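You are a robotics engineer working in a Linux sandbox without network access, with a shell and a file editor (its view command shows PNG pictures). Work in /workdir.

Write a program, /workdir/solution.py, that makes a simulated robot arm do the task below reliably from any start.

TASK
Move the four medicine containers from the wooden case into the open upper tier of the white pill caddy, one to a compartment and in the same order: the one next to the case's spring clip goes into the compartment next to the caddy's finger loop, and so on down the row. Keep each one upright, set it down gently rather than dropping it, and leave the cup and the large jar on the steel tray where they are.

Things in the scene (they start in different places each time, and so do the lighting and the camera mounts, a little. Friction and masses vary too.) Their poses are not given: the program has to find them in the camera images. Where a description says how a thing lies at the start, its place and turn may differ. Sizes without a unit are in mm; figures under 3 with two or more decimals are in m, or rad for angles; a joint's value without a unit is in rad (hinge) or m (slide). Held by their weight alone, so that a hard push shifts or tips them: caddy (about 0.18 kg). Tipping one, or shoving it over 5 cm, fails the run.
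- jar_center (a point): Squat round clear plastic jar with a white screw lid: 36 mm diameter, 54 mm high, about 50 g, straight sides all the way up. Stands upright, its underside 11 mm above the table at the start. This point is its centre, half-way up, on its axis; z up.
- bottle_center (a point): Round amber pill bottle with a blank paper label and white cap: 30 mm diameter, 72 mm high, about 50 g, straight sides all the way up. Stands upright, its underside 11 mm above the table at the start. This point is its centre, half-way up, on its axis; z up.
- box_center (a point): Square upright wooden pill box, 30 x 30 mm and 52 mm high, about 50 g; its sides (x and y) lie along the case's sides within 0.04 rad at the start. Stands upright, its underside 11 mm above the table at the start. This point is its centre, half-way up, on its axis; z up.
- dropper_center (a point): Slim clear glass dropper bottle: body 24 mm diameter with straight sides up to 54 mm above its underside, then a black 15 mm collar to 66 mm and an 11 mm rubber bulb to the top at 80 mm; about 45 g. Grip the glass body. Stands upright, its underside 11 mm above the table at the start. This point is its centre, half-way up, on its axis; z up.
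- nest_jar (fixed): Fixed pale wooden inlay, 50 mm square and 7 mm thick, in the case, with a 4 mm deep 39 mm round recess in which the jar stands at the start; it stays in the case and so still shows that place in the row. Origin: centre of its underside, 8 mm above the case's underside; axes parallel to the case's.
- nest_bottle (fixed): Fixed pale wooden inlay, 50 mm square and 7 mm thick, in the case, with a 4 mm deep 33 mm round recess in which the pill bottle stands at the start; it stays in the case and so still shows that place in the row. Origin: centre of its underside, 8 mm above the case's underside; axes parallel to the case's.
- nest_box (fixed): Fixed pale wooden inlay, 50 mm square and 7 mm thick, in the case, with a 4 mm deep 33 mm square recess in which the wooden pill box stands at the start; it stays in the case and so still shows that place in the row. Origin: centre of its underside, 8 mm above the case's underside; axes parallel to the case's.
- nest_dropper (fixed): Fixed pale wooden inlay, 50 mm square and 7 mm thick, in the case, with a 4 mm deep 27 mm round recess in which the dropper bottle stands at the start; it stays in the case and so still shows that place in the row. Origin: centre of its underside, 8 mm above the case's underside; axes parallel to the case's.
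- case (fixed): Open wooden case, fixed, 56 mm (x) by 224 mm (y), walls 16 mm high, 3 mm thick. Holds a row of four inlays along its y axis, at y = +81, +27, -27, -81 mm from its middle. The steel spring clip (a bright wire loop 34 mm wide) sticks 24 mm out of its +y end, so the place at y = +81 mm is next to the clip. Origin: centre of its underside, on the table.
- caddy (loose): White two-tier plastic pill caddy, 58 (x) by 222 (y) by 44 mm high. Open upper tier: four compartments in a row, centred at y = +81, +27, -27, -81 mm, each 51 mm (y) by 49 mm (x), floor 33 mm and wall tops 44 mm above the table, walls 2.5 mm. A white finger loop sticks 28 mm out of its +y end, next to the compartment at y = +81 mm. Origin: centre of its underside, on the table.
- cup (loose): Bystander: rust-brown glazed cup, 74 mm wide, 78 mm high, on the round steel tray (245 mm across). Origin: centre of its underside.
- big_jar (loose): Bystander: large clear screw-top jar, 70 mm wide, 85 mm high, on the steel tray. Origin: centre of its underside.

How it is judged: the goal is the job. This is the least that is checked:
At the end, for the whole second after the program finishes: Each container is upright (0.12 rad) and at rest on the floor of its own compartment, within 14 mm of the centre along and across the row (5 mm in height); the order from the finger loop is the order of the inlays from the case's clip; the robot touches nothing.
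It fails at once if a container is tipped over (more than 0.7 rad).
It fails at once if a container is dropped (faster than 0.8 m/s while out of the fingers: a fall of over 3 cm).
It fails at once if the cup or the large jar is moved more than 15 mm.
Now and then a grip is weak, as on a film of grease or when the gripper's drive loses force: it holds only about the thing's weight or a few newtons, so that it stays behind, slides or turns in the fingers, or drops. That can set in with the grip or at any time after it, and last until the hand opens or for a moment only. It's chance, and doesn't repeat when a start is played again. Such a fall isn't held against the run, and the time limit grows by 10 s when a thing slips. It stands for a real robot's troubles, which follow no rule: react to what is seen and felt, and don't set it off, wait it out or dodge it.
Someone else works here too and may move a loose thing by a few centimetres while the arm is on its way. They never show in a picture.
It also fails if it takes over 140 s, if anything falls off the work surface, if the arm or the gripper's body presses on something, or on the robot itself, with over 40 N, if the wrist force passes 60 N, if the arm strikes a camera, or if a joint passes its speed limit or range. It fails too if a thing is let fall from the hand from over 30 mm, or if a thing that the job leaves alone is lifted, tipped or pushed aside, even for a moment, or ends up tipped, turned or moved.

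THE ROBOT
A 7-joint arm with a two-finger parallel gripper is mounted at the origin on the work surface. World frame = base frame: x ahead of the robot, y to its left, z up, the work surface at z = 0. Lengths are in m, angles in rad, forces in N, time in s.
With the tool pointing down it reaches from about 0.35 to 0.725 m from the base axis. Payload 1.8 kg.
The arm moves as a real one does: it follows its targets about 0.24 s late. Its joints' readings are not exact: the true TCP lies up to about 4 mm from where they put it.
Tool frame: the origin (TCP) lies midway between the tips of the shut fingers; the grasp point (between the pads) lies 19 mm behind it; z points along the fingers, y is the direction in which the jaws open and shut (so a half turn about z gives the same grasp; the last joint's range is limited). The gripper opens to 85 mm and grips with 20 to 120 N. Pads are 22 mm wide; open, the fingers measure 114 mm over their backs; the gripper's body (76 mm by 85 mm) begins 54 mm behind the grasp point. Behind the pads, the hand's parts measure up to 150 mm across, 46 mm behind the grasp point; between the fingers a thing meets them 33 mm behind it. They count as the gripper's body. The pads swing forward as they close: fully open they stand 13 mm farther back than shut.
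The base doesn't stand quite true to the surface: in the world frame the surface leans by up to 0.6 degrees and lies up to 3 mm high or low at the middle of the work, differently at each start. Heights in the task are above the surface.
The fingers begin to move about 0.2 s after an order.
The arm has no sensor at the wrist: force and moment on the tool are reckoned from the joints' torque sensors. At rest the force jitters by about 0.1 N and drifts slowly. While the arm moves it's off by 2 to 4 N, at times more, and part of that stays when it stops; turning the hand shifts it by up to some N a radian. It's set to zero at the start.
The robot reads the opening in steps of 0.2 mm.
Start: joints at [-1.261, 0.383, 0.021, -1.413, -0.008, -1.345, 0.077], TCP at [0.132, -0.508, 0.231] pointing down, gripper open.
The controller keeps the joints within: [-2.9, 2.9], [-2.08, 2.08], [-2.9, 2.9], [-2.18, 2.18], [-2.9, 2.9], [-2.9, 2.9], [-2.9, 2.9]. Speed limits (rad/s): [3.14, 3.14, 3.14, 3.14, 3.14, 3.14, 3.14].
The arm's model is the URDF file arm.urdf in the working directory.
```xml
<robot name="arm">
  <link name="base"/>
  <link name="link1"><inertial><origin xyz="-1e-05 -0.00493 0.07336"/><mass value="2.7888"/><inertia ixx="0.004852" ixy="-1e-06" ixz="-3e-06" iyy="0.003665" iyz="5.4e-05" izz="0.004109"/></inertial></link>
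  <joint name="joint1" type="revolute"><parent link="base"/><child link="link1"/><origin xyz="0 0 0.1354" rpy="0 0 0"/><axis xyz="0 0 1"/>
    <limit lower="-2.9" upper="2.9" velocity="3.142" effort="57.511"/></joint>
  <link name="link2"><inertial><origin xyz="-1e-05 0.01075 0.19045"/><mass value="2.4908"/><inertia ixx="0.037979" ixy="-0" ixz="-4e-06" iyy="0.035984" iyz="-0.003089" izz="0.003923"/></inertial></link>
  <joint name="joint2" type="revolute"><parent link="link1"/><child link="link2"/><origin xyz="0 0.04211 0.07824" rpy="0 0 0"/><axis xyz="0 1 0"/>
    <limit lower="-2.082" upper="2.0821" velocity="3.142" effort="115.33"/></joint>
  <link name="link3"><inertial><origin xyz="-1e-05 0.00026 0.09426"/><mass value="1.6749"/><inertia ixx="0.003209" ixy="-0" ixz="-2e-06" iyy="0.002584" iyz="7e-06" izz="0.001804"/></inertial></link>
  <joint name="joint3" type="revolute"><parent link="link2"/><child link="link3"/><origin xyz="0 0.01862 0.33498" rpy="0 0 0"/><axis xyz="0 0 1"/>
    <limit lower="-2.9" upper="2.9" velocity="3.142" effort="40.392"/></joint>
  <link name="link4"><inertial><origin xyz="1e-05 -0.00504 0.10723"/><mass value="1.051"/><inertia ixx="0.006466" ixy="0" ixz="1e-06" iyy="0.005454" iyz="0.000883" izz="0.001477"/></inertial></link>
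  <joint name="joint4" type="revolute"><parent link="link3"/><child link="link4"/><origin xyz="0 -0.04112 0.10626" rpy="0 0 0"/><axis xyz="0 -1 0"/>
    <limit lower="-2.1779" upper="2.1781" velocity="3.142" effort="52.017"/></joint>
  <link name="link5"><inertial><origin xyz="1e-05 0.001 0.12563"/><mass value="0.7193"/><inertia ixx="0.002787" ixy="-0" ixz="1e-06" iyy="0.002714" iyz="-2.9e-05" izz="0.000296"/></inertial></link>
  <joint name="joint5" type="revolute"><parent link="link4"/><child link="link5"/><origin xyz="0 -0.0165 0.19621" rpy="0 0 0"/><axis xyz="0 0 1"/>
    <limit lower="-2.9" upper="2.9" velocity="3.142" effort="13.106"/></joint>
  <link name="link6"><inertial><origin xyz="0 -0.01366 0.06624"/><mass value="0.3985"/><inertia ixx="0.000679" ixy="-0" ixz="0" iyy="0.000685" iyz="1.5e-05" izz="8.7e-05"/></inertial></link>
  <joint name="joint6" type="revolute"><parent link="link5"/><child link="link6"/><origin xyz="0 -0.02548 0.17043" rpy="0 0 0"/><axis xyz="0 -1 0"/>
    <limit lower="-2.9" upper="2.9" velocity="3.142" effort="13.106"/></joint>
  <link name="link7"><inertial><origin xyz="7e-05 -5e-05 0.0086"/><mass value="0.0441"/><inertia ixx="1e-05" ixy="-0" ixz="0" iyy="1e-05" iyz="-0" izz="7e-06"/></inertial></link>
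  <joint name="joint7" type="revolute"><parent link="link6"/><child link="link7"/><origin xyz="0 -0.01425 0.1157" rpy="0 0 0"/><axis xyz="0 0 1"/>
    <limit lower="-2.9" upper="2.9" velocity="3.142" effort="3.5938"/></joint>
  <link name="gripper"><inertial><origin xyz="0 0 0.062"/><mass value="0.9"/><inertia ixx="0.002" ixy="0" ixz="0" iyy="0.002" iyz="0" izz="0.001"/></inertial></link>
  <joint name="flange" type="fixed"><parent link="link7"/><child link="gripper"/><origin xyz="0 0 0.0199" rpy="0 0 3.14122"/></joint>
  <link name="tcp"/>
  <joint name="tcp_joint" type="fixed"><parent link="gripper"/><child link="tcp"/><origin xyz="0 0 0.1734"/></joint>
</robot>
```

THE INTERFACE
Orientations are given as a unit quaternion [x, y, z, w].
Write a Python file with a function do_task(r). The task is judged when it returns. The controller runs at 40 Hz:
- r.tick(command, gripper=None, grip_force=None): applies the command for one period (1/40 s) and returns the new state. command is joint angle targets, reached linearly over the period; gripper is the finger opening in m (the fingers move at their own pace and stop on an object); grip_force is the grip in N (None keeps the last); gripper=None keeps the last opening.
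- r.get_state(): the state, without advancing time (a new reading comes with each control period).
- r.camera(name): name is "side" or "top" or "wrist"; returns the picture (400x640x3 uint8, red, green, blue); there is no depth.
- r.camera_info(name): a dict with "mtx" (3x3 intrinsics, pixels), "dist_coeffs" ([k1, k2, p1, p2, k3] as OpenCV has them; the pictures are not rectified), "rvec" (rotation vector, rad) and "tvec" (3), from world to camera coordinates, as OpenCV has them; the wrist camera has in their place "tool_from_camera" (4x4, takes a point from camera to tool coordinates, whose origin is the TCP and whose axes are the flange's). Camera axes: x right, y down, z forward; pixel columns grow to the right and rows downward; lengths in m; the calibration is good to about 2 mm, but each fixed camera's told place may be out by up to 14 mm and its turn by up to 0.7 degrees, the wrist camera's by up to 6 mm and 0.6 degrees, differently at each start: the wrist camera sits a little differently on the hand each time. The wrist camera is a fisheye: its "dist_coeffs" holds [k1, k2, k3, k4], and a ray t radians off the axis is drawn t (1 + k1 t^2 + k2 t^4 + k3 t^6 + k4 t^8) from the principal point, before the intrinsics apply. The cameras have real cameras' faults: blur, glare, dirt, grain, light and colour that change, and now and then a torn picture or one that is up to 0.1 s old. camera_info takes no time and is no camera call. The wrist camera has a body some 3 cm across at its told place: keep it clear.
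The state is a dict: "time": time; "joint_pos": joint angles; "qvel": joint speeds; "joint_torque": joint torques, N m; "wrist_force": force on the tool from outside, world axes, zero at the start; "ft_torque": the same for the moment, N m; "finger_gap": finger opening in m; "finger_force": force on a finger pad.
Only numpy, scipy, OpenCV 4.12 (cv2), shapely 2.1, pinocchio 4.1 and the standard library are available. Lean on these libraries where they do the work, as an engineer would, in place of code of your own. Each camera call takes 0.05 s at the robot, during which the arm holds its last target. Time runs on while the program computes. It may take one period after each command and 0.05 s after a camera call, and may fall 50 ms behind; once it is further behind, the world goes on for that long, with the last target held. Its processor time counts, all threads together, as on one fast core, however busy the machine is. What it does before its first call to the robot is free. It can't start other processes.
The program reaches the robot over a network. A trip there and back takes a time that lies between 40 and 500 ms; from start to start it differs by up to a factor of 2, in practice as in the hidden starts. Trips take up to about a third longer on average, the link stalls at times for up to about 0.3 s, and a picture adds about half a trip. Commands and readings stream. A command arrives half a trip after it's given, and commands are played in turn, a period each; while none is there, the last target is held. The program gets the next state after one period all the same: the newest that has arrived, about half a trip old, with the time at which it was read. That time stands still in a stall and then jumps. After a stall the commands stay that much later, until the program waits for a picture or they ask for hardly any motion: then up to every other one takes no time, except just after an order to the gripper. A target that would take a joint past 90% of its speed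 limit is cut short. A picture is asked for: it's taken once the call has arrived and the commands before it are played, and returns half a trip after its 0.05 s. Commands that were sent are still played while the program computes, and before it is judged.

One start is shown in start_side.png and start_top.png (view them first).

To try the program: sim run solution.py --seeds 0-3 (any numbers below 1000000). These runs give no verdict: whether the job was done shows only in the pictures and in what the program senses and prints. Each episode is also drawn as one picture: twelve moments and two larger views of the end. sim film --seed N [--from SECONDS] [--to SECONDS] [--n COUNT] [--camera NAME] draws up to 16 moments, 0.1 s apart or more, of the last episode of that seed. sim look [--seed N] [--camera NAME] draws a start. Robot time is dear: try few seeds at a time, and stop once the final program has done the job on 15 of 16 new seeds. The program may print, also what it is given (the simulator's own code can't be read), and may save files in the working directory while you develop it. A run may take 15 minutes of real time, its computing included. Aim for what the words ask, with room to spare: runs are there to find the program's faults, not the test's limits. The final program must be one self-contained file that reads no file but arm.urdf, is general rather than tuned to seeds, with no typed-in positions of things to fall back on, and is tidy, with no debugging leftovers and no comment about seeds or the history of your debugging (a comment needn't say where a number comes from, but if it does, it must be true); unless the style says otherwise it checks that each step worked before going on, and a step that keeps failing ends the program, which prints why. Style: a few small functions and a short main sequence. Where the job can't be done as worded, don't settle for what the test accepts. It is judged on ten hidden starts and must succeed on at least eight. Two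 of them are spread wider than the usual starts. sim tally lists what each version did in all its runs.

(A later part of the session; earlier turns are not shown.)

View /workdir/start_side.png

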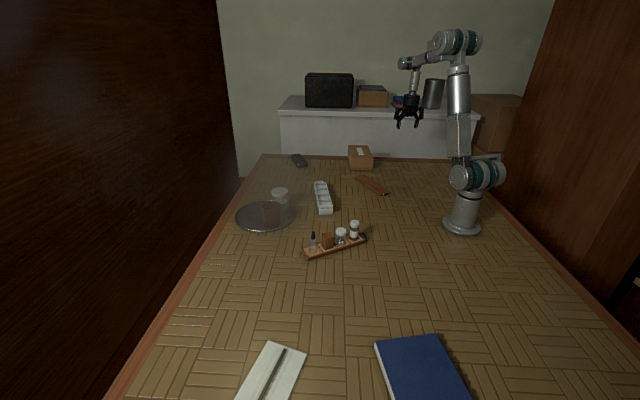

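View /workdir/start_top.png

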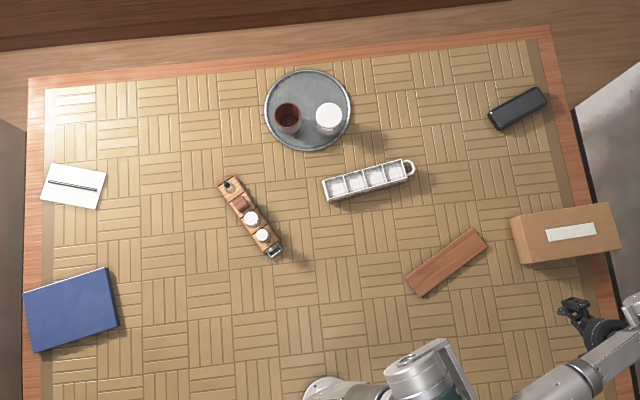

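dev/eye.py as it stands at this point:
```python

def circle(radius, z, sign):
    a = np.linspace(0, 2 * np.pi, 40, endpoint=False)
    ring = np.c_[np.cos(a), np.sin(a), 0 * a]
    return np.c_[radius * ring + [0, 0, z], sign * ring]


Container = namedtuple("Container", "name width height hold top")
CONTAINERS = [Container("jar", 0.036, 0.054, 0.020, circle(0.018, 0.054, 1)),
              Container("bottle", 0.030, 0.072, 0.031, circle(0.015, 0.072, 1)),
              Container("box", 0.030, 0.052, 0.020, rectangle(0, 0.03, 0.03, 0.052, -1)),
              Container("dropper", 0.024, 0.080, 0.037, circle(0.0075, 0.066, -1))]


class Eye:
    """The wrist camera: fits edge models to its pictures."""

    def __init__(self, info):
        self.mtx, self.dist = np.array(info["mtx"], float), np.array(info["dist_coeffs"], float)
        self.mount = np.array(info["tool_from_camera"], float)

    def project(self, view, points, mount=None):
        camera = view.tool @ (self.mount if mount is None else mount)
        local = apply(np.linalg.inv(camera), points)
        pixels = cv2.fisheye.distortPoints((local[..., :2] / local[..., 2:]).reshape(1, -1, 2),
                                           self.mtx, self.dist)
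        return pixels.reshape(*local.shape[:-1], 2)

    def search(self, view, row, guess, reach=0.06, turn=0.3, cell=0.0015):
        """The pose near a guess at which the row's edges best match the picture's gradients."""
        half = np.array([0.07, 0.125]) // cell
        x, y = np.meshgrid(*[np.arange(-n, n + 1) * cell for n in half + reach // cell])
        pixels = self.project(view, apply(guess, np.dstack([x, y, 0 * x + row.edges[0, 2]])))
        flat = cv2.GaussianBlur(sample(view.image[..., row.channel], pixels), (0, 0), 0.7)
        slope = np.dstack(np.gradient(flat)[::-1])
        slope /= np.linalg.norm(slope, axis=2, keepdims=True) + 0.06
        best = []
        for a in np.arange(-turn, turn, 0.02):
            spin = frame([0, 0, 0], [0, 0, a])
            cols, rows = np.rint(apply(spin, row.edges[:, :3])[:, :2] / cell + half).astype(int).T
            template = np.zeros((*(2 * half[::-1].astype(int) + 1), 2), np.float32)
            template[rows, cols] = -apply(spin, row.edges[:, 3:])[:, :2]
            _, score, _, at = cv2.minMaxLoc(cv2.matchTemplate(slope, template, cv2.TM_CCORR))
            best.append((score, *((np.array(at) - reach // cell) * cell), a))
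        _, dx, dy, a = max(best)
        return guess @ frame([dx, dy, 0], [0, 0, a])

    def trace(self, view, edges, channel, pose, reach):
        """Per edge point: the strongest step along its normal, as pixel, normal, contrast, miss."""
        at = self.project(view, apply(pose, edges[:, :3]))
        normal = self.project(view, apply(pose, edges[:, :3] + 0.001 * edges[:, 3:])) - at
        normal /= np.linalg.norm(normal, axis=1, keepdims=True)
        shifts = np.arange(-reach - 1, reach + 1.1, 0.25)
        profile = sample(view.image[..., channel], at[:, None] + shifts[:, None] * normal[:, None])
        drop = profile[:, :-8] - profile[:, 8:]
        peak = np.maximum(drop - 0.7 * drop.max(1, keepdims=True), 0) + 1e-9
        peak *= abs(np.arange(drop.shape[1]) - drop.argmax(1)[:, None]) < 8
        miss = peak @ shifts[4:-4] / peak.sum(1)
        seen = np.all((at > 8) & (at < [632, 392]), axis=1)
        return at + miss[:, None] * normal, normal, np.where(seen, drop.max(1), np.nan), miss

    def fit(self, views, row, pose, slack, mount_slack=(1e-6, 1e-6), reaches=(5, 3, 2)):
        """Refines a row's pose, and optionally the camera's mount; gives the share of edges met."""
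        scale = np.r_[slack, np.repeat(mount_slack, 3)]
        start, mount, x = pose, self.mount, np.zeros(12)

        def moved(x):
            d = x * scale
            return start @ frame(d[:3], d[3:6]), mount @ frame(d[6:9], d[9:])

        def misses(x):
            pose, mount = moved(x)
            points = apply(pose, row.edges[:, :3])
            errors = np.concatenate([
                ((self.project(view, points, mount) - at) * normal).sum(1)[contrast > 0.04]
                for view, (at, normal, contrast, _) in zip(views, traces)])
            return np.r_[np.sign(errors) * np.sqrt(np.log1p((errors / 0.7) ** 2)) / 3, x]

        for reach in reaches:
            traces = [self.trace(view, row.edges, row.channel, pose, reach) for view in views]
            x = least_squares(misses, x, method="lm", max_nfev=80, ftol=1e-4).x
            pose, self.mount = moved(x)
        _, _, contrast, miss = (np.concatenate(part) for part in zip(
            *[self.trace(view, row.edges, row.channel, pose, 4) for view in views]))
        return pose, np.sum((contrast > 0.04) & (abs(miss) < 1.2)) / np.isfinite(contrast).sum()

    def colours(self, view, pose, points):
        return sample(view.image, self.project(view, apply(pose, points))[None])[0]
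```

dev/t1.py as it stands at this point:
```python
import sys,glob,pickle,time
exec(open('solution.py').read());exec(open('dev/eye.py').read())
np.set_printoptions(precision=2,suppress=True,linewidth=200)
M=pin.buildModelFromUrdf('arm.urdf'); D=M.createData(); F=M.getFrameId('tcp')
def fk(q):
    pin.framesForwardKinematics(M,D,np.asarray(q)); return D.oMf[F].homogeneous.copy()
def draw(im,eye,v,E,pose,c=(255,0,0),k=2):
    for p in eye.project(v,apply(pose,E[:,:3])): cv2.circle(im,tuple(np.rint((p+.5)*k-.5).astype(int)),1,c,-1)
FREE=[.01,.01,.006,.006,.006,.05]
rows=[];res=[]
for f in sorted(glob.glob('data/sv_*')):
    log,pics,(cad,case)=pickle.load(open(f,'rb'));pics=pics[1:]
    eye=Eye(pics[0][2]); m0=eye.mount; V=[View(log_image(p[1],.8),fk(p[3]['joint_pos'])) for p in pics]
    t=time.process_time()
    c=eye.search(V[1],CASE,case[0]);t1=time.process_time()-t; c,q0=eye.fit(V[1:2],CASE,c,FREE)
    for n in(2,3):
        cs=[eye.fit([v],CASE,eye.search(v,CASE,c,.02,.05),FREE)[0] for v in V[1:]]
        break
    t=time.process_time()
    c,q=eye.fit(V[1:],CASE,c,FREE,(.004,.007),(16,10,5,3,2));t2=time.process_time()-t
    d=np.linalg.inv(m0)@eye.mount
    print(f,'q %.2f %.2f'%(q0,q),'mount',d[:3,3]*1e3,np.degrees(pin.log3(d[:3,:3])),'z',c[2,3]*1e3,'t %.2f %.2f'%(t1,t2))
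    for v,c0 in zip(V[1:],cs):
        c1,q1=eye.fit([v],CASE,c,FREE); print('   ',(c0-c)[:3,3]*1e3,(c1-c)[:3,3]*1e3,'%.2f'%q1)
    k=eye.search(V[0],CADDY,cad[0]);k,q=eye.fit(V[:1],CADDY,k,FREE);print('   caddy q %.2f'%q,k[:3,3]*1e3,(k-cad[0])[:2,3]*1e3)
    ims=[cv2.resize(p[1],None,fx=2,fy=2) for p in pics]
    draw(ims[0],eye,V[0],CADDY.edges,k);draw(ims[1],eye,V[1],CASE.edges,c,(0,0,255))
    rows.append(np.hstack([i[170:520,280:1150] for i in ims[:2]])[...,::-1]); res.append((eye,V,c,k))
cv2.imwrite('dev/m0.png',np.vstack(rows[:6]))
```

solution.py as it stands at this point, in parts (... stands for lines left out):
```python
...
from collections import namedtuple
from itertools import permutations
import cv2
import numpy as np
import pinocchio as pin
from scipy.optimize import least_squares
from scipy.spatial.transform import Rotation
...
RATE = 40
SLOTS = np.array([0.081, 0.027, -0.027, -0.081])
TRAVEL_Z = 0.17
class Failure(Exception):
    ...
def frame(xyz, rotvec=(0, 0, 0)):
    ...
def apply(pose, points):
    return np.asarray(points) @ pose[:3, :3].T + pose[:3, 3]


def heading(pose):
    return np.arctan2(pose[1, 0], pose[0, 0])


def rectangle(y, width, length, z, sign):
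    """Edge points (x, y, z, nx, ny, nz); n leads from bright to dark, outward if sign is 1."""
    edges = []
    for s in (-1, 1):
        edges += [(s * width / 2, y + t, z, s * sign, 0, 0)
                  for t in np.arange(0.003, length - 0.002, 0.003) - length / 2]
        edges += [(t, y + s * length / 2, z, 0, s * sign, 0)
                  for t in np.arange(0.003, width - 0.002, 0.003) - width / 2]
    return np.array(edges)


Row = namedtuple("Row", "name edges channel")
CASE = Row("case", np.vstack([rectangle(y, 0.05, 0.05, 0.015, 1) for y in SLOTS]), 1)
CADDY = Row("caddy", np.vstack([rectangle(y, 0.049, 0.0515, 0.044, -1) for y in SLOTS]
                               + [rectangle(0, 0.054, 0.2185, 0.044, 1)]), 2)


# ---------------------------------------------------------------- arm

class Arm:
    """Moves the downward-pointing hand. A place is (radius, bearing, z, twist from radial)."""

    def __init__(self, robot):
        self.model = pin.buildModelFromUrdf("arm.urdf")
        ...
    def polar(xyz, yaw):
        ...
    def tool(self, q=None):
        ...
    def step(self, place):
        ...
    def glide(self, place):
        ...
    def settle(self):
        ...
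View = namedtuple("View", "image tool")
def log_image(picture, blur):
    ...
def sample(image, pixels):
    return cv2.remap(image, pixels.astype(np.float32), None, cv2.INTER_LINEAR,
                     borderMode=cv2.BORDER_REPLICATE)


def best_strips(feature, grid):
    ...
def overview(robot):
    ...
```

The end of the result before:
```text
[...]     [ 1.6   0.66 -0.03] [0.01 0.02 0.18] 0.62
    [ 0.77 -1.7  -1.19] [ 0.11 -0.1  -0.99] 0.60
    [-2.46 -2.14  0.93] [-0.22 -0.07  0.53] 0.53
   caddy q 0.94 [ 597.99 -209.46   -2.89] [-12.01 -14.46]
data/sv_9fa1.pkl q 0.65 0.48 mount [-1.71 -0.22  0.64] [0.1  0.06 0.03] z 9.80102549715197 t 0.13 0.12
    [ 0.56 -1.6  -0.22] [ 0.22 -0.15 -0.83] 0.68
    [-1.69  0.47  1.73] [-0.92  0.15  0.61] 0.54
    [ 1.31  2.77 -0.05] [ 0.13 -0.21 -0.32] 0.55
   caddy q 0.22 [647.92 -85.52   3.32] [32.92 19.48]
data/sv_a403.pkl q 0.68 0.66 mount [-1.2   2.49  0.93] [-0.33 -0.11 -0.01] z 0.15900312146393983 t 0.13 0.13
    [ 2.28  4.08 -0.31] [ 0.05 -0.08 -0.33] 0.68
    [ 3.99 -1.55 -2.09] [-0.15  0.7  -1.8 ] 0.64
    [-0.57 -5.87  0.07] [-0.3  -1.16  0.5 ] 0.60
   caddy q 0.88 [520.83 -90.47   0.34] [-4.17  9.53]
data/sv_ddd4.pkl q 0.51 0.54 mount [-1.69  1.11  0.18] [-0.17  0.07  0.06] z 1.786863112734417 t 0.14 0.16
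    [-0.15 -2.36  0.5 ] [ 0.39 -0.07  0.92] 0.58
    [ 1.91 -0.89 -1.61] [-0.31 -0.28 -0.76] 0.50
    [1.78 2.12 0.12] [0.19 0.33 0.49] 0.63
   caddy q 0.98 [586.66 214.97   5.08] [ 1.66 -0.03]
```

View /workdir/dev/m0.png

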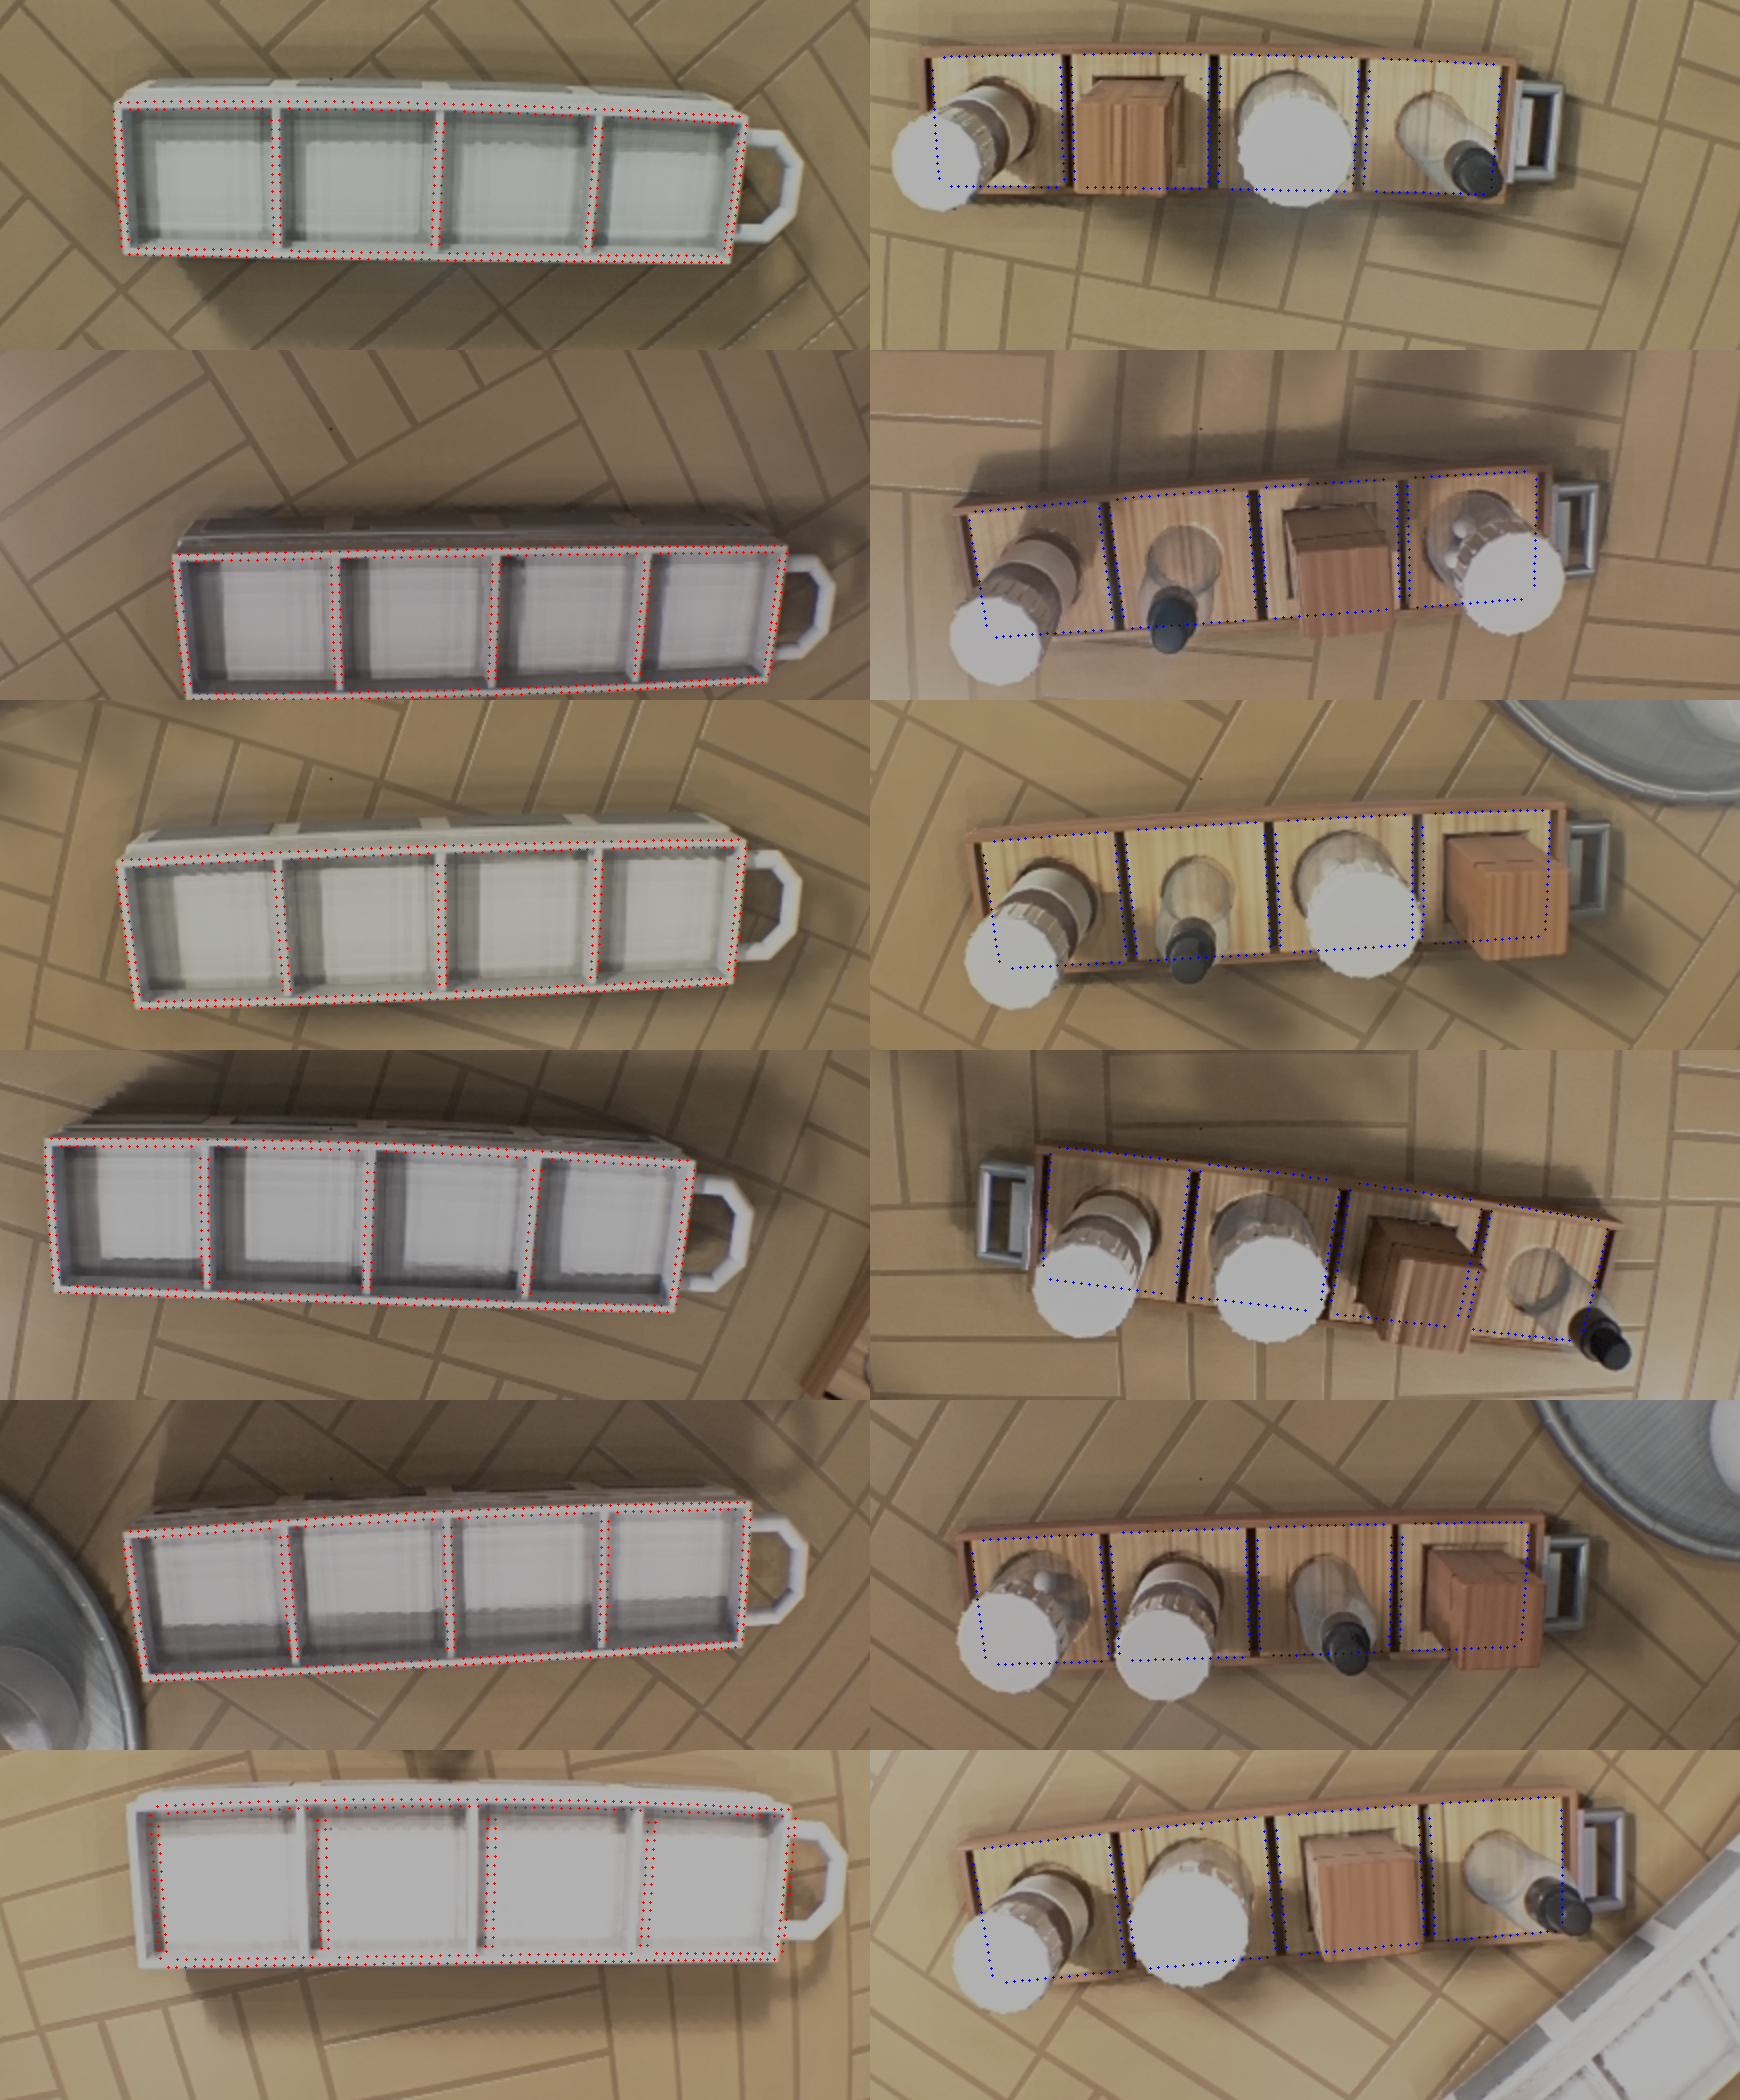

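```bash
cd /workdir; python3 - <<'E'
s=open('solution.py').read()
a=s.index("def rectangle");b=s.index("# ---------------------------------------------------------------- arm")
s=s[:a]+'''# An edge point is (x, y, z, nx, ny, nz, channel); in that channel, n leads from bright to dark.
def rectangle(y, width, length, z, sign, side_channel, end_channel):
    edges = []
    for s in (-1, 1):
        edges += [(s * width / 2, y + t, z, s * sign, 0, 0, side_channel)
                  for t in np.arange(0.003, length - 0.002, 0.003) - length / 2]
        edges += [(t, y + s * length / 2, z, 0, s * sign, 0, end_channel)
                  for t in np.arange(0.003, width - 0.002, 0.003) - width / 2]
    return np.array(edges)


def circle(radius, z, sign, channel):
    a = np.linspace(0, 2 * np.pi, 40, endpoint=False)
    ring = np.c_[np.cos(a), np.sin(a), 0 * a]
    return np.c_[radius * ring + [0, 0, z], sign * ring, 0 * a + channel]


YELLOW, GREEN, BLUE = 0, 1, 2  # YELLOW is green over red: it tells the woods apart, even in shade
CASE = np.vstack([rectangle(y, 0.05, 0.05, 0.015, 1, YELLOW, GREEN) for y in SLOTS]
                 + [rectangle(0, 0.056, 0.224, 0.016, -1, YELLOW, YELLOW)])
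CADDY = np.vstack([rectangle(y, 0.049, 0.0515, 0.044, -1, BLUE, BLUE) for y in SLOTS]
                  + [rectangle(0, 0.054, 0.2185, 0.044, 1, BLUE, BLUE)])

Container = namedtuple("Container", "name width height hold top")
CONTAINERS = [Container("jar", 0.036, 0.054, 0.020, circle(0.018, 0.054, 1, BLUE)),
              Container("bottle", 0.030, 0.072, 0.031, circle(0.015, 0.072, 1, BLUE)),
              Container("box", 0.030, 0.052, 0.020, rectangle(0, 0.03, 0.03, 0.052, -1, YELLOW, YELLOW)),
              Container("dropper", 0.024, 0.080, 0.037, circle(0.0075, 0.066, -1, GREEN))]


'''+s[b:]
open('solution.py','w').write(s)
E
cat > dev/eye.py <<'E'

def channels(picture):
    image = log_image(picture, 0.8)
    image[..., YELLOW] = 2 * (image[..., 1] - image[..., 0])
    return image


class Eye:
    """The wrist camera: fits edge models to its pictures."""

    def __init__(self, info):
        self.mtx, self.dist = np.array(info["mtx"], float), np.array(info["dist_coeffs"], float)
        self.mount = np.array(info["tool_from_camera"], float)

    def project(self, view, points, mount=None):
        camera = view.tool @ (self.mount if mount is None else mount)
        local = apply(np.linalg.inv(camera), points)
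        pixels = cv2.fisheye.distortPoints((local[..., :2] / local[..., 2:]).reshape(1, -1, 2),
                                           self.mtx, self.dist)
        return pixels.reshape(*local.shape[:-1], 2)

    def search(self, view, edges, guess, reach, turn, heights=(0,), cell=0.0015):
        """The pose near a guess at which the edges best match the picture's gradients."""
        half = (np.array([0.029 + 0.12 * turn, 0.12]) // cell).astype(int) + 2
        x, y = np.meshgrid(*[np.arange(-n, n + 1) * cell for n in half + reach // cell])
        used, layer = np.unique(edges[:, 6].astype(int), return_inverse=True)
        found = []
        for dz in heights:
            plane = apply(guess, np.dstack([x, y, 0 * x + edges[0, 2] + dz]))
            flat = cv2.GaussianBlur(sample(view.image, self.project(view, plane)), (0, 0), 0.7)
            slope = np.stack(np.gradient(flat[..., used], axis=(1, 0)), -1)
            slope = np.nan_to_num(slope / (np.linalg.norm(slope, axis=3, keepdims=True) + 0.06))
            for a in np.linspace(-turn, turn, int(turn / 0.0125) + 1):
                spin = frame([0, 0, 0], [0, 0, a])
                col, row = np.rint(apply(spin, edges[:, :3])[:, :2] / cell + half).astype(int).T
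                template = np.zeros((*(2 * half[::-1] + 1), len(used), 2), np.float32)
                template[row, col, layer] = -apply(spin, edges[:, 3:6])[:, :2]
                scores = cv2.matchTemplate(slope.reshape(*x.shape, -1),
                                           template.reshape(*template.shape[:2], -1), cv2.TM_CCORR)
                _, score, _, at = cv2.minMaxLoc(scores)
                found.append((score, *((np.array(at) - reach // cell) * cell), dz, a))
        _, dx, dy, dz, a = max(found)
        return guess @ frame([dx, dy, dz], [0, 0, a])

    def trace(self, view, edges, pose, reach):
        """Per edge point, the strongest step along its normal: pixel, normal, contrast, miss."""
        at = self.project(view, apply(pose, edges[:, :3]))
        normal = self.project(view, apply(pose, edges[:, :3] + 0.001 * edges[:, 3:6])) - at
        normal /= np.linalg.norm(normal, axis=1, keepdims=True)
        shifts = np.arange(-reach - 1, reach + 1.1, 0.25)
        profile = sample(view.image, at[:, None] + shifts[:, None] * normal[:, None])
        profile = profile[np.arange(len(at)), :, edges[:, 6].astype(int)]
        drop = profile[:, :-8] - profile[:, 8:]
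        contrast = drop.max(1)
        peak = np.nan_to_num(np.maximum(drop - 0.7 * contrast[:, None], 0)) + 1e-9
        peak *= abs(np.arange(drop.shape[1]) - drop.argmax(1)[:, None]) < 8
        miss = peak @ shifts[4:-4] / peak.sum(1)
        return at + miss[:, None] * normal, normal, contrast, miss

    def fit(self, views, edges, poses, slack, mount_slack=(1e-6, 1e-6)):
        """One pose for all views, from a rough one in each; the mount may be refined with it."""
        scale = np.r_[slack, np.repeat(mount_slack, 3)]
        first_pose, first_mount, x = poses[0], self.mount, np.zeros(12)

        def moved(x):
            d = x * scale
            return first_pose @ frame(d[:3], d[3:6]), first_mount @ frame(d[6:9], d[9:])

        def misses(x):
            pose, mount = moved(x)
            points = apply(pose, edges[:, :3])
            errors = np.concatenate([
                ((self.project(view, points, mount) - at) * normal).sum(1)[contrast > 0.04]
                for view, (at, normal, contrast, _) in zip(views, traces)])
            return np.r_[np.sign(errors) * np.sqrt(np.log1p((2.5 * errors / reach) ** 2)) / 3, x]

        for reach in (4, 3, 2):
            traces = [self.trace(view, edges, pose, reach) for view, pose in zip(views, poses)]
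            x = least_squares(misses, x, ftol=1e-4, max_nfev=20).x
            pose, self.mount = moved(x)
            poses = [pose] * len(views)
        return pose

    def match(self, view, edges, pose):
        """The share of the model's visible edges, faint ones counting less, that lie in place."""
        _, _, contrast, miss = self.trace(view, edges, pose, 4)
        seen, clear = np.isfinite(contrast), contrast > 0.04
        return np.sum(clear & (abs(miss) < 1.2)) / (0.7 * clear.sum() + 0.3 * seen.sum() + 1)

    def colours(self, view, pose, points):
        return sample(view.image, self.project(view, apply(pose, points))[None])[0]
E
sed -i 's/borderMode=cv2.BORDER_REPLICATE)/borderValue=(np.nan,) * 4)/' solution.py
python3 - <<'E'
s=open('dev/t1.py').read()
s=s[:s.index("for f in sorted")]
open('dev/common.py','w').write(s)
open('dev/t1.py','w').write("exec(open('dev/common.py').read())\n"+'''
for f in sorted(glob.glob('data/sv_*')):
    log,pics,(cad,case)=pickle.load(open(f,'rb'));pics=pics[1:]
    eye=Eye(pics[0][2]); m0=eye.mount; V=[View(channels(p[1]),fk(p[3]['joint_pos'])) for p in pics]
    t=time.process_time()
    c=eye.search(V[1],CASE,case[0],.06,.2,(-.007,0,.007));t1=time.process_time()-t; c=eye.fit(V[1:2],CASE,[c],FREE);q0=eye.match(V[1],CASE,c)
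    t=time.process_time()
    cs=[eye.fit([v],CASE,[eye.search(v,CASE,c,.025,.03)],FREE) for v in V[1:]]
    c=eye.fit(V[1:],CASE,cs,FREE,(.004,.007));t2=time.process_time()-t
    d=np.linalg.inv(m0)@eye.mount
    print(f,'q %.2f'%q0,'mount',d[:3,3]*1e3,np.degrees(pin.log3(d[:3,:3])),'z',c[2,3]*1e3,'t %.2f %.2f'%(t1,t2))
    for v,c0 in zip(V[1:],cs):
        c1=eye.fit([v],CASE,[c],FREE); print('   ',(c0-c)[:3,3]*1e3,(c1-c)[:3,3]*1e3,'%.2f'%eye.match(v,CASE,c),'wrong',np.array([eye.match(v,CASE,c@frame(o)) for o in([0,.054,0],[.003,0,0],[0,.004,0],[.07,0,0])]))
    k=eye.search(V[0],CADDY,cad[0],.06,.2,(-.007,0,.007));k=eye.fit(V[:1],CADDY,[k],FREE);print('   caddy q %.2f'%eye.match(V[0],CADDY,k),k[:3,3]*1e3,'wrong',np.array([eye.match(V[0],CADDY,k@frame(o)) for o in([0,.054,0],[.003,0,0],[0,.004,0],[.07,0,0])]))
    ims=[cv2.resize(p[1],None,fx=2,fy=2) for p in pics]
    draw(ims[0],eye,V[0],CADDY,k);draw(ims[1],eye,V[1],CASE,c,(0,0,255))
    rows.append(np.hstack([i[170:520,280:1150] for i in ims[:2]])[...,::-1]); res.append((eye.mount,V,c,k))
cv2.imwrite('dev/m0.png',np.vstack([rows[i] for i in(1,3,5,7)]))
pickle.dump(res,open('data/res.pkl','wb'))
''')
E
python3 dev/t1.py
```

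View /workdir/dev/m0.png

```text
data/sv_23c1.pkl q 0.65 mount [-2.58 -3.29 -1.2 ] [ 0.17 -0.02  0.02] z -2.5167001639430953 t 0.45 0.44
    [-3.72 -3.49  0.33] [0.04 0.04 0.29] 0.64 wrong [0.57 0.29 0.41 0.12]
    [-3.57  3.76 -0.09] [ 0.   -0.04 -0.45] 0.70 wrong [0.57 0.21 0.61 0.09]
    [ 2.07  4.94 -0.27] [ 0.21  0.12 -0.51] 0.52 wrong [0.44 0.28 0.34 0.1 ]
   caddy q 0.69 [ 596.22 -268.79   -1.89] wrong [0.64 0.44 0.41 0.13]
data/sv_3315.pkl q 0.54 mount [-1.08  1.7   0.59] [-0.09 -0.21 -0.04] z 4.573503958265609 t 0.44 0.42
    [-1.94 -2.95 -0.07] [ 0.07 -0.42  0.  ] 0.47 wrong [0.46 0.27 0.22 0.06]
    [ 2.29 -1.84  0.04] [-0.21  0.14  0.13] 0.62 wrong [0.52 0.2  0.49 0.04]
    [3.05 1.41 0.13] [0.16 0.   0.2 ] 0.58 wrong [0.48 0.4  0.34 0.01]
   caddy q 0.91 [622.52 179.91   1.05] wrong [0.76 0.28 0.63 0.15]
data/sv_55c1.pkl q 0.55 mount [-1.2  -2.75 -1.33] [ 0.14 -0.04 -0.  ] z 3.045157909487485 t 0.45 0.41
    [-2.24 -2.91  0.98] [0.32 0.17 1.16] 0.54 wrong [0.48 0.25 0.36 0.07]
    [-3.15  2.58 -0.54] [-0.06  0.   -0.36] 0.73 wrong [0.62 0.25 0.54 0.07]
    [ 1.1   3.96 -0.6 ] [ 0.12  0.07 -0.44] 0.60 wrong [0.52 0.34 0.34 0.06]
   caddy q 0.88 [ 542.55 -144.14    0.  ] wrong [0.78 0.25 0.68 0.11]
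data/sv_63fa.pkl q 0.51 mount [3.4  1.07 0.33] [-0.11 -0.08 -0.07] z 5.270408842881513 t 0.44 0.49
    [ 2.83 -1.83  0.  ] [-0.11 -0.15  0.2 ] 0.54 wrong [0.46 0.33 0.33 0.1 ]
    [ 1.16  3.18 -1.65] [-0.47  0.24 -1.51] 0.59 wrong [0.52 0.19 0.5  0.08]
    [-1.52  2.59 -0.35] [ 0.39 -0.12 -0.11] 0.61 wrong [0.43 0.23 0.49 0.03]
   caddy q 0.85 [518.25 159.17   3.3 ] wrong [0.75 0.26 0.66 0.1 ]
data/sv_71fa.pkl q 0.49 mount [0.4  1.75 0.31] [-0.02 -0.15 -0.05] z -3.1851169052364576 t 0.45 0.28
    [1.88 0.81 0.51] [0.1  0.08 0.81] 0.50 wrong [0.51 0.44 0.31 0.09]
    [ 0.81 -1.77 -0.38] [ 0.04 -0.01 -0.21] 0.66 wrong [0.53 0.29 0.49 0.08]
    [-1.29 -1.29 -0.69] [ 0.01  0.15 -0.55] 0.55 wrong [0.42 0.31 0.34 0.08]
   caddy q 0.96 [ 597.83 -209.19   -3.17] wrong [0.84 0.33 0.64 0.11]
data/sv_9fa1.pkl q 0.53 mount [-0.64 -1.72 -0.84] [-0.02 -0.08 -0.02] z 10.591940712991594 t 0.35 0.32
    [-0.79 -1.91  0.6 ] [0.   0.03 0.71] 0.55 wrong [0.46 0.3  0.34 0.1 ]
    [-1.95  1.04 -0.53] [ 0.01  0.16 -0.17] 0.58 wrong [0.46 0.29 0.38 0.09]
    [-1.11  1.35 -0.46] [-1.   -0.76 -0.23] 0.54 wrong [0.44 0.35 0.3  0.09]
   caddy q 0.70 [642.68 -81.94  10.4 ] wrong [0.62 0.26 0.49 0.28]
data/sv_a403.pkl q 0.70 mount [-1.39  3.31  1.11] [-0.26 -0.07 -0.  ] z 0.8230927655404998 t 0.40 0.31
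    [ 2.45  4.46 -0.03] [ 0.21 -0.14  0.05] 0.71 wrong [0.56 0.39 0.49 0.16]
    [ 4.61 -1.53 -0.16] [-0.01  0.78  0.02] 0.60 wrong [0.53 0.31 0.37 0.13]
    [-0.32 -6.14 -0.26] [-0.25 -0.96  0.19] 0.52 wrong [0.44 0.38 0.25 0.13]
   caddy q 0.90 [520.47 -90.1    0.25] wrong [0.77 0.28 0.64 0.14]
data/sv_ddd4.pkl q 0.46 mount [-1.68  1.49  0.48] [-0.05  0.04  0.06] z 2.1452971463808006 t 0.36 0.32
    [-0.72 -1.34  0.06] [-0.02  0.96  0.1 ] 0.52 wrong [0.39 0.39 0.31 0.07]
    [ 1.81 -1.66  5.92] [-0.26 -0.37 -0.87] 0.61 wrong [0.55 0.22 0.5  0.04]
    [1.62 1.83 0.31] [-0.12  0.24  0.51] 0.57 wrong [0.51 0.41 0.34 0.1 ]
   caddy q 0.99 [586.5  215.11   4.83] wrong [0.89 0.36 0.67 0.09]
```

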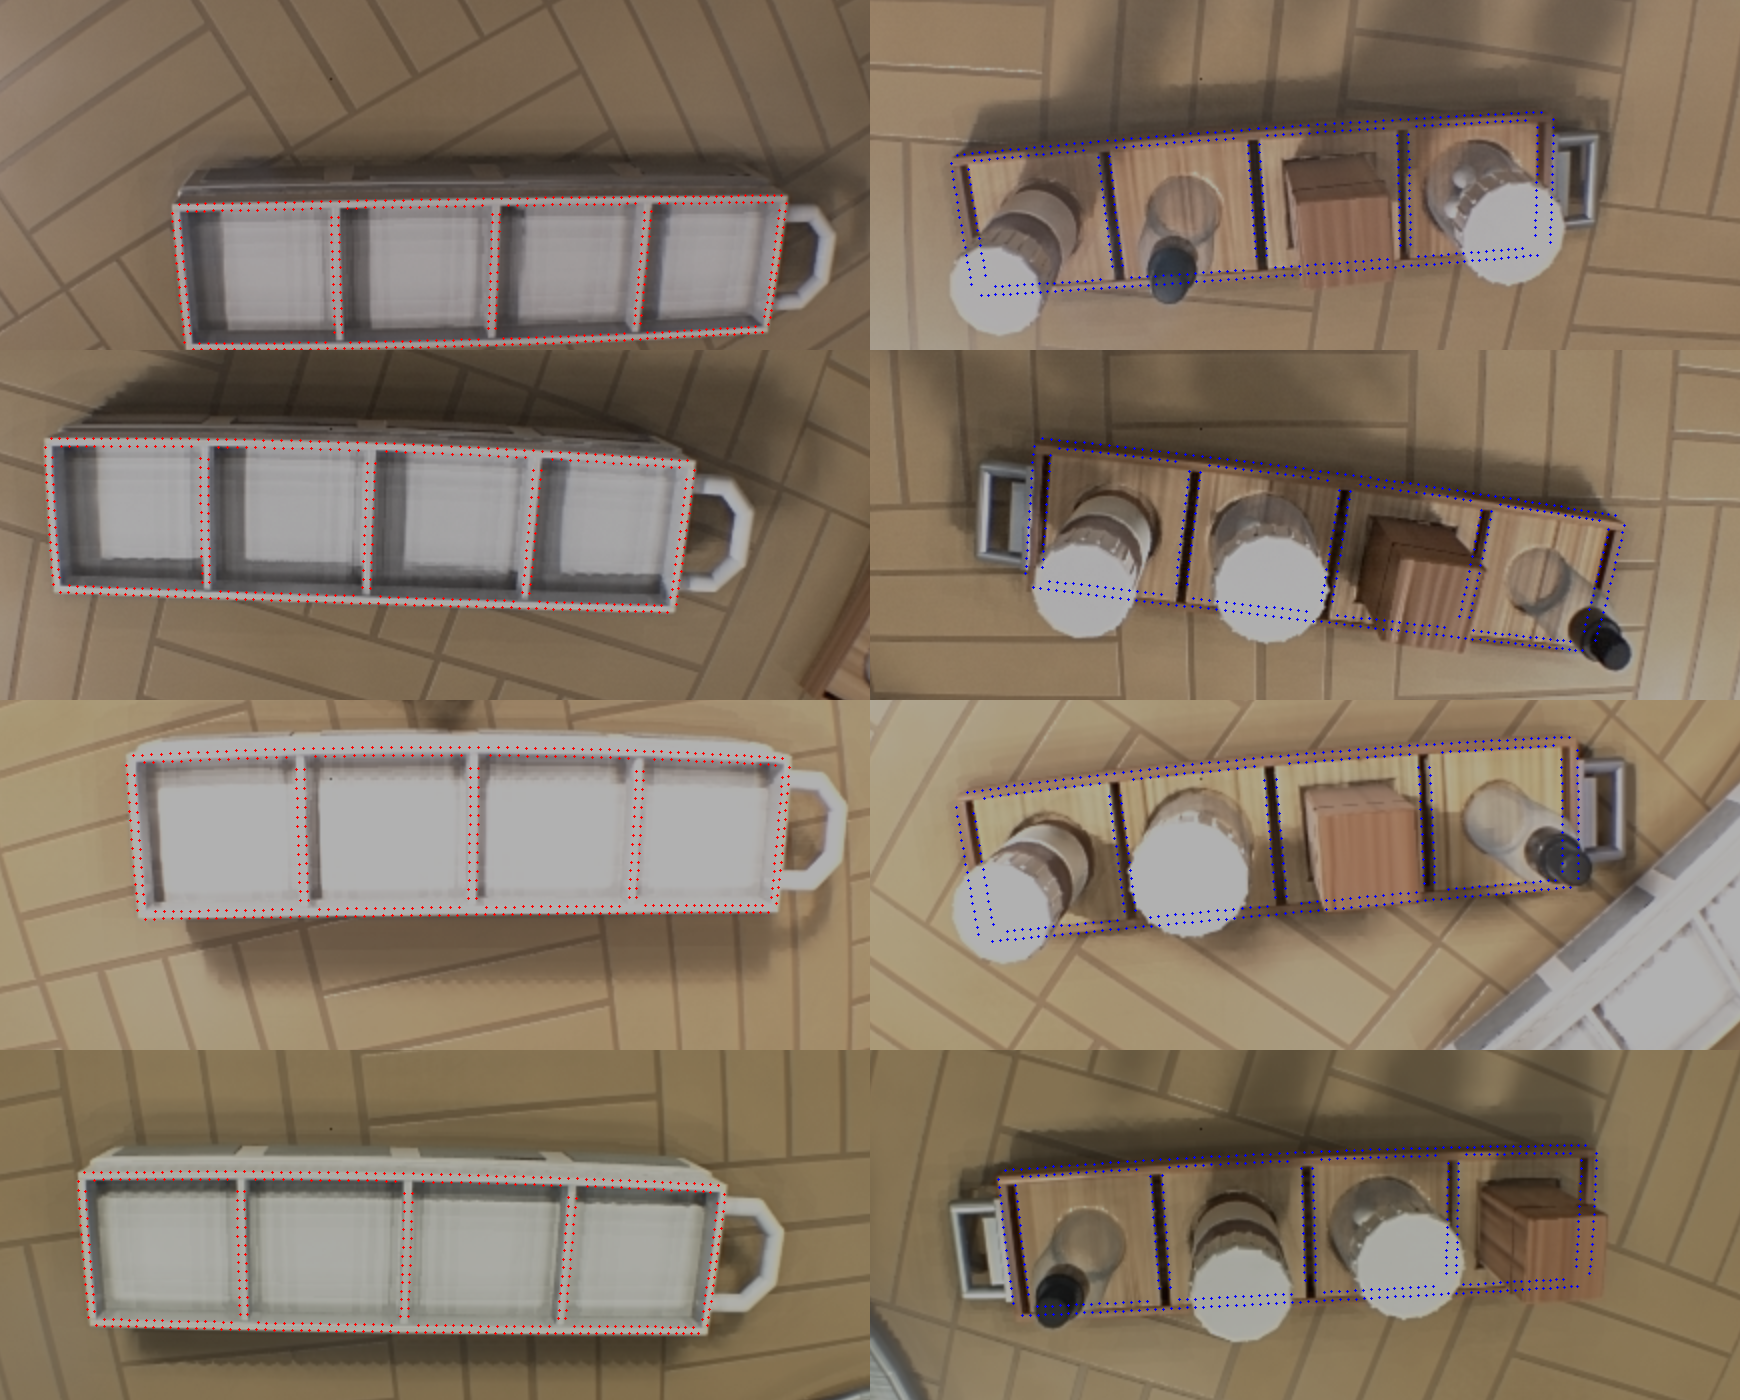

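```bash
cd /workdir; cat > dev/t2.py <<'E'
exec(open('dev/common.py').read())
res=pickle.load(open('data/res.pkl','rb'));rows=[]
for f,(m,V,c,k) in zip(sorted(glob.glob('data/sv_*')),res):
    pics=pickle.load(open(f,'rb'))[1][1:];eye=Eye(pics[0][2]);eye.mount=m
    S=np.array([[np.mean([np.nanmean(np.minimum(np.maximum(eye.trace(v,t.top,c@frame([0,y,.011]),1.5)[2],0),.25)) for v in V[1:]]) for y in SLOTS] for t in CONTAINERS])*4
    tot=sorted((sum(S[p[i],i] for i in range(4)),p) for p in permutations(range(4)))
    print(f,[CONTAINERS[i].name for i in tot[-1][1]],'%.2f %.2f'%(tot[-1][0],tot[-2][0]),np.array([S[tot[-1][1][i],i] for i in range(4)]))
    x,y=np.meshgrid(np.arange(-.03,.03,.00025),np.arange(.105,.145,.00025));row=[]
    for i,pose,z in((0,k,.038),(1,c,.012),(2,c,.012),(3,c,.012)):
        o=[sample(pics[i][1],eye.project(V[i],apply(pose,np.dstack([x,y*s,0*x+z])))) for s in(1,-1)]
        o=max(o,key=lambda a:a[40:,...,2].mean()).copy()
        o[::40,::4]=0;o[::4,::40]=0
        row.append(o)
    rows.append(np.hstack(row))
cv2.imwrite('dev/m0.png',np.hstack([np.vstack(rows[:4]),np.vstack(rows[4:])])[...,::-1])
E
python3 dev/t2.py
```

View /workdir/dev/m0.png

```text
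data/sv_23c1.pkl ['bottle', 'box', 'jar', 'dropper'] 2.94 2.23 [0.81 0.33 0.93 0.88]
data/sv_3315.pkl ['jar', 'box', 'dropper', 'bottle'] 2.71 1.87 [0.75 0.31 0.88 0.76]
data/sv_55c1.pkl ['bottle', 'dropper', 'jar', 'box'] 2.99 1.98 [0.89 0.75 0.92 0.43]
data/sv_63fa.pkl ['dropper', 'box', 'jar', 'bottle'] 2.80 2.07 [0.85 0.28 0.87 0.8 ]
data/sv_71fa.pkl ['jar', 'bottle', 'dropper', 'box'] 3.31 2.24 [0.92 0.97 0.95 0.48]
data/sv_9fa1.pkl ['bottle', 'jar', 'box', 'dropper'] 2.86 2.18 [0.61 0.88 0.47 0.9 ]
data/sv_a403.pkl ['jar', 'dropper', 'box', 'bottle'] 2.85 2.10 [0.88 0.9  0.36 0.71]
data/sv_ddd4.pkl ['box', 'jar', 'bottle', 'dropper'] 2.98 2.07 [0.34 0.89 0.85 0.89]
```

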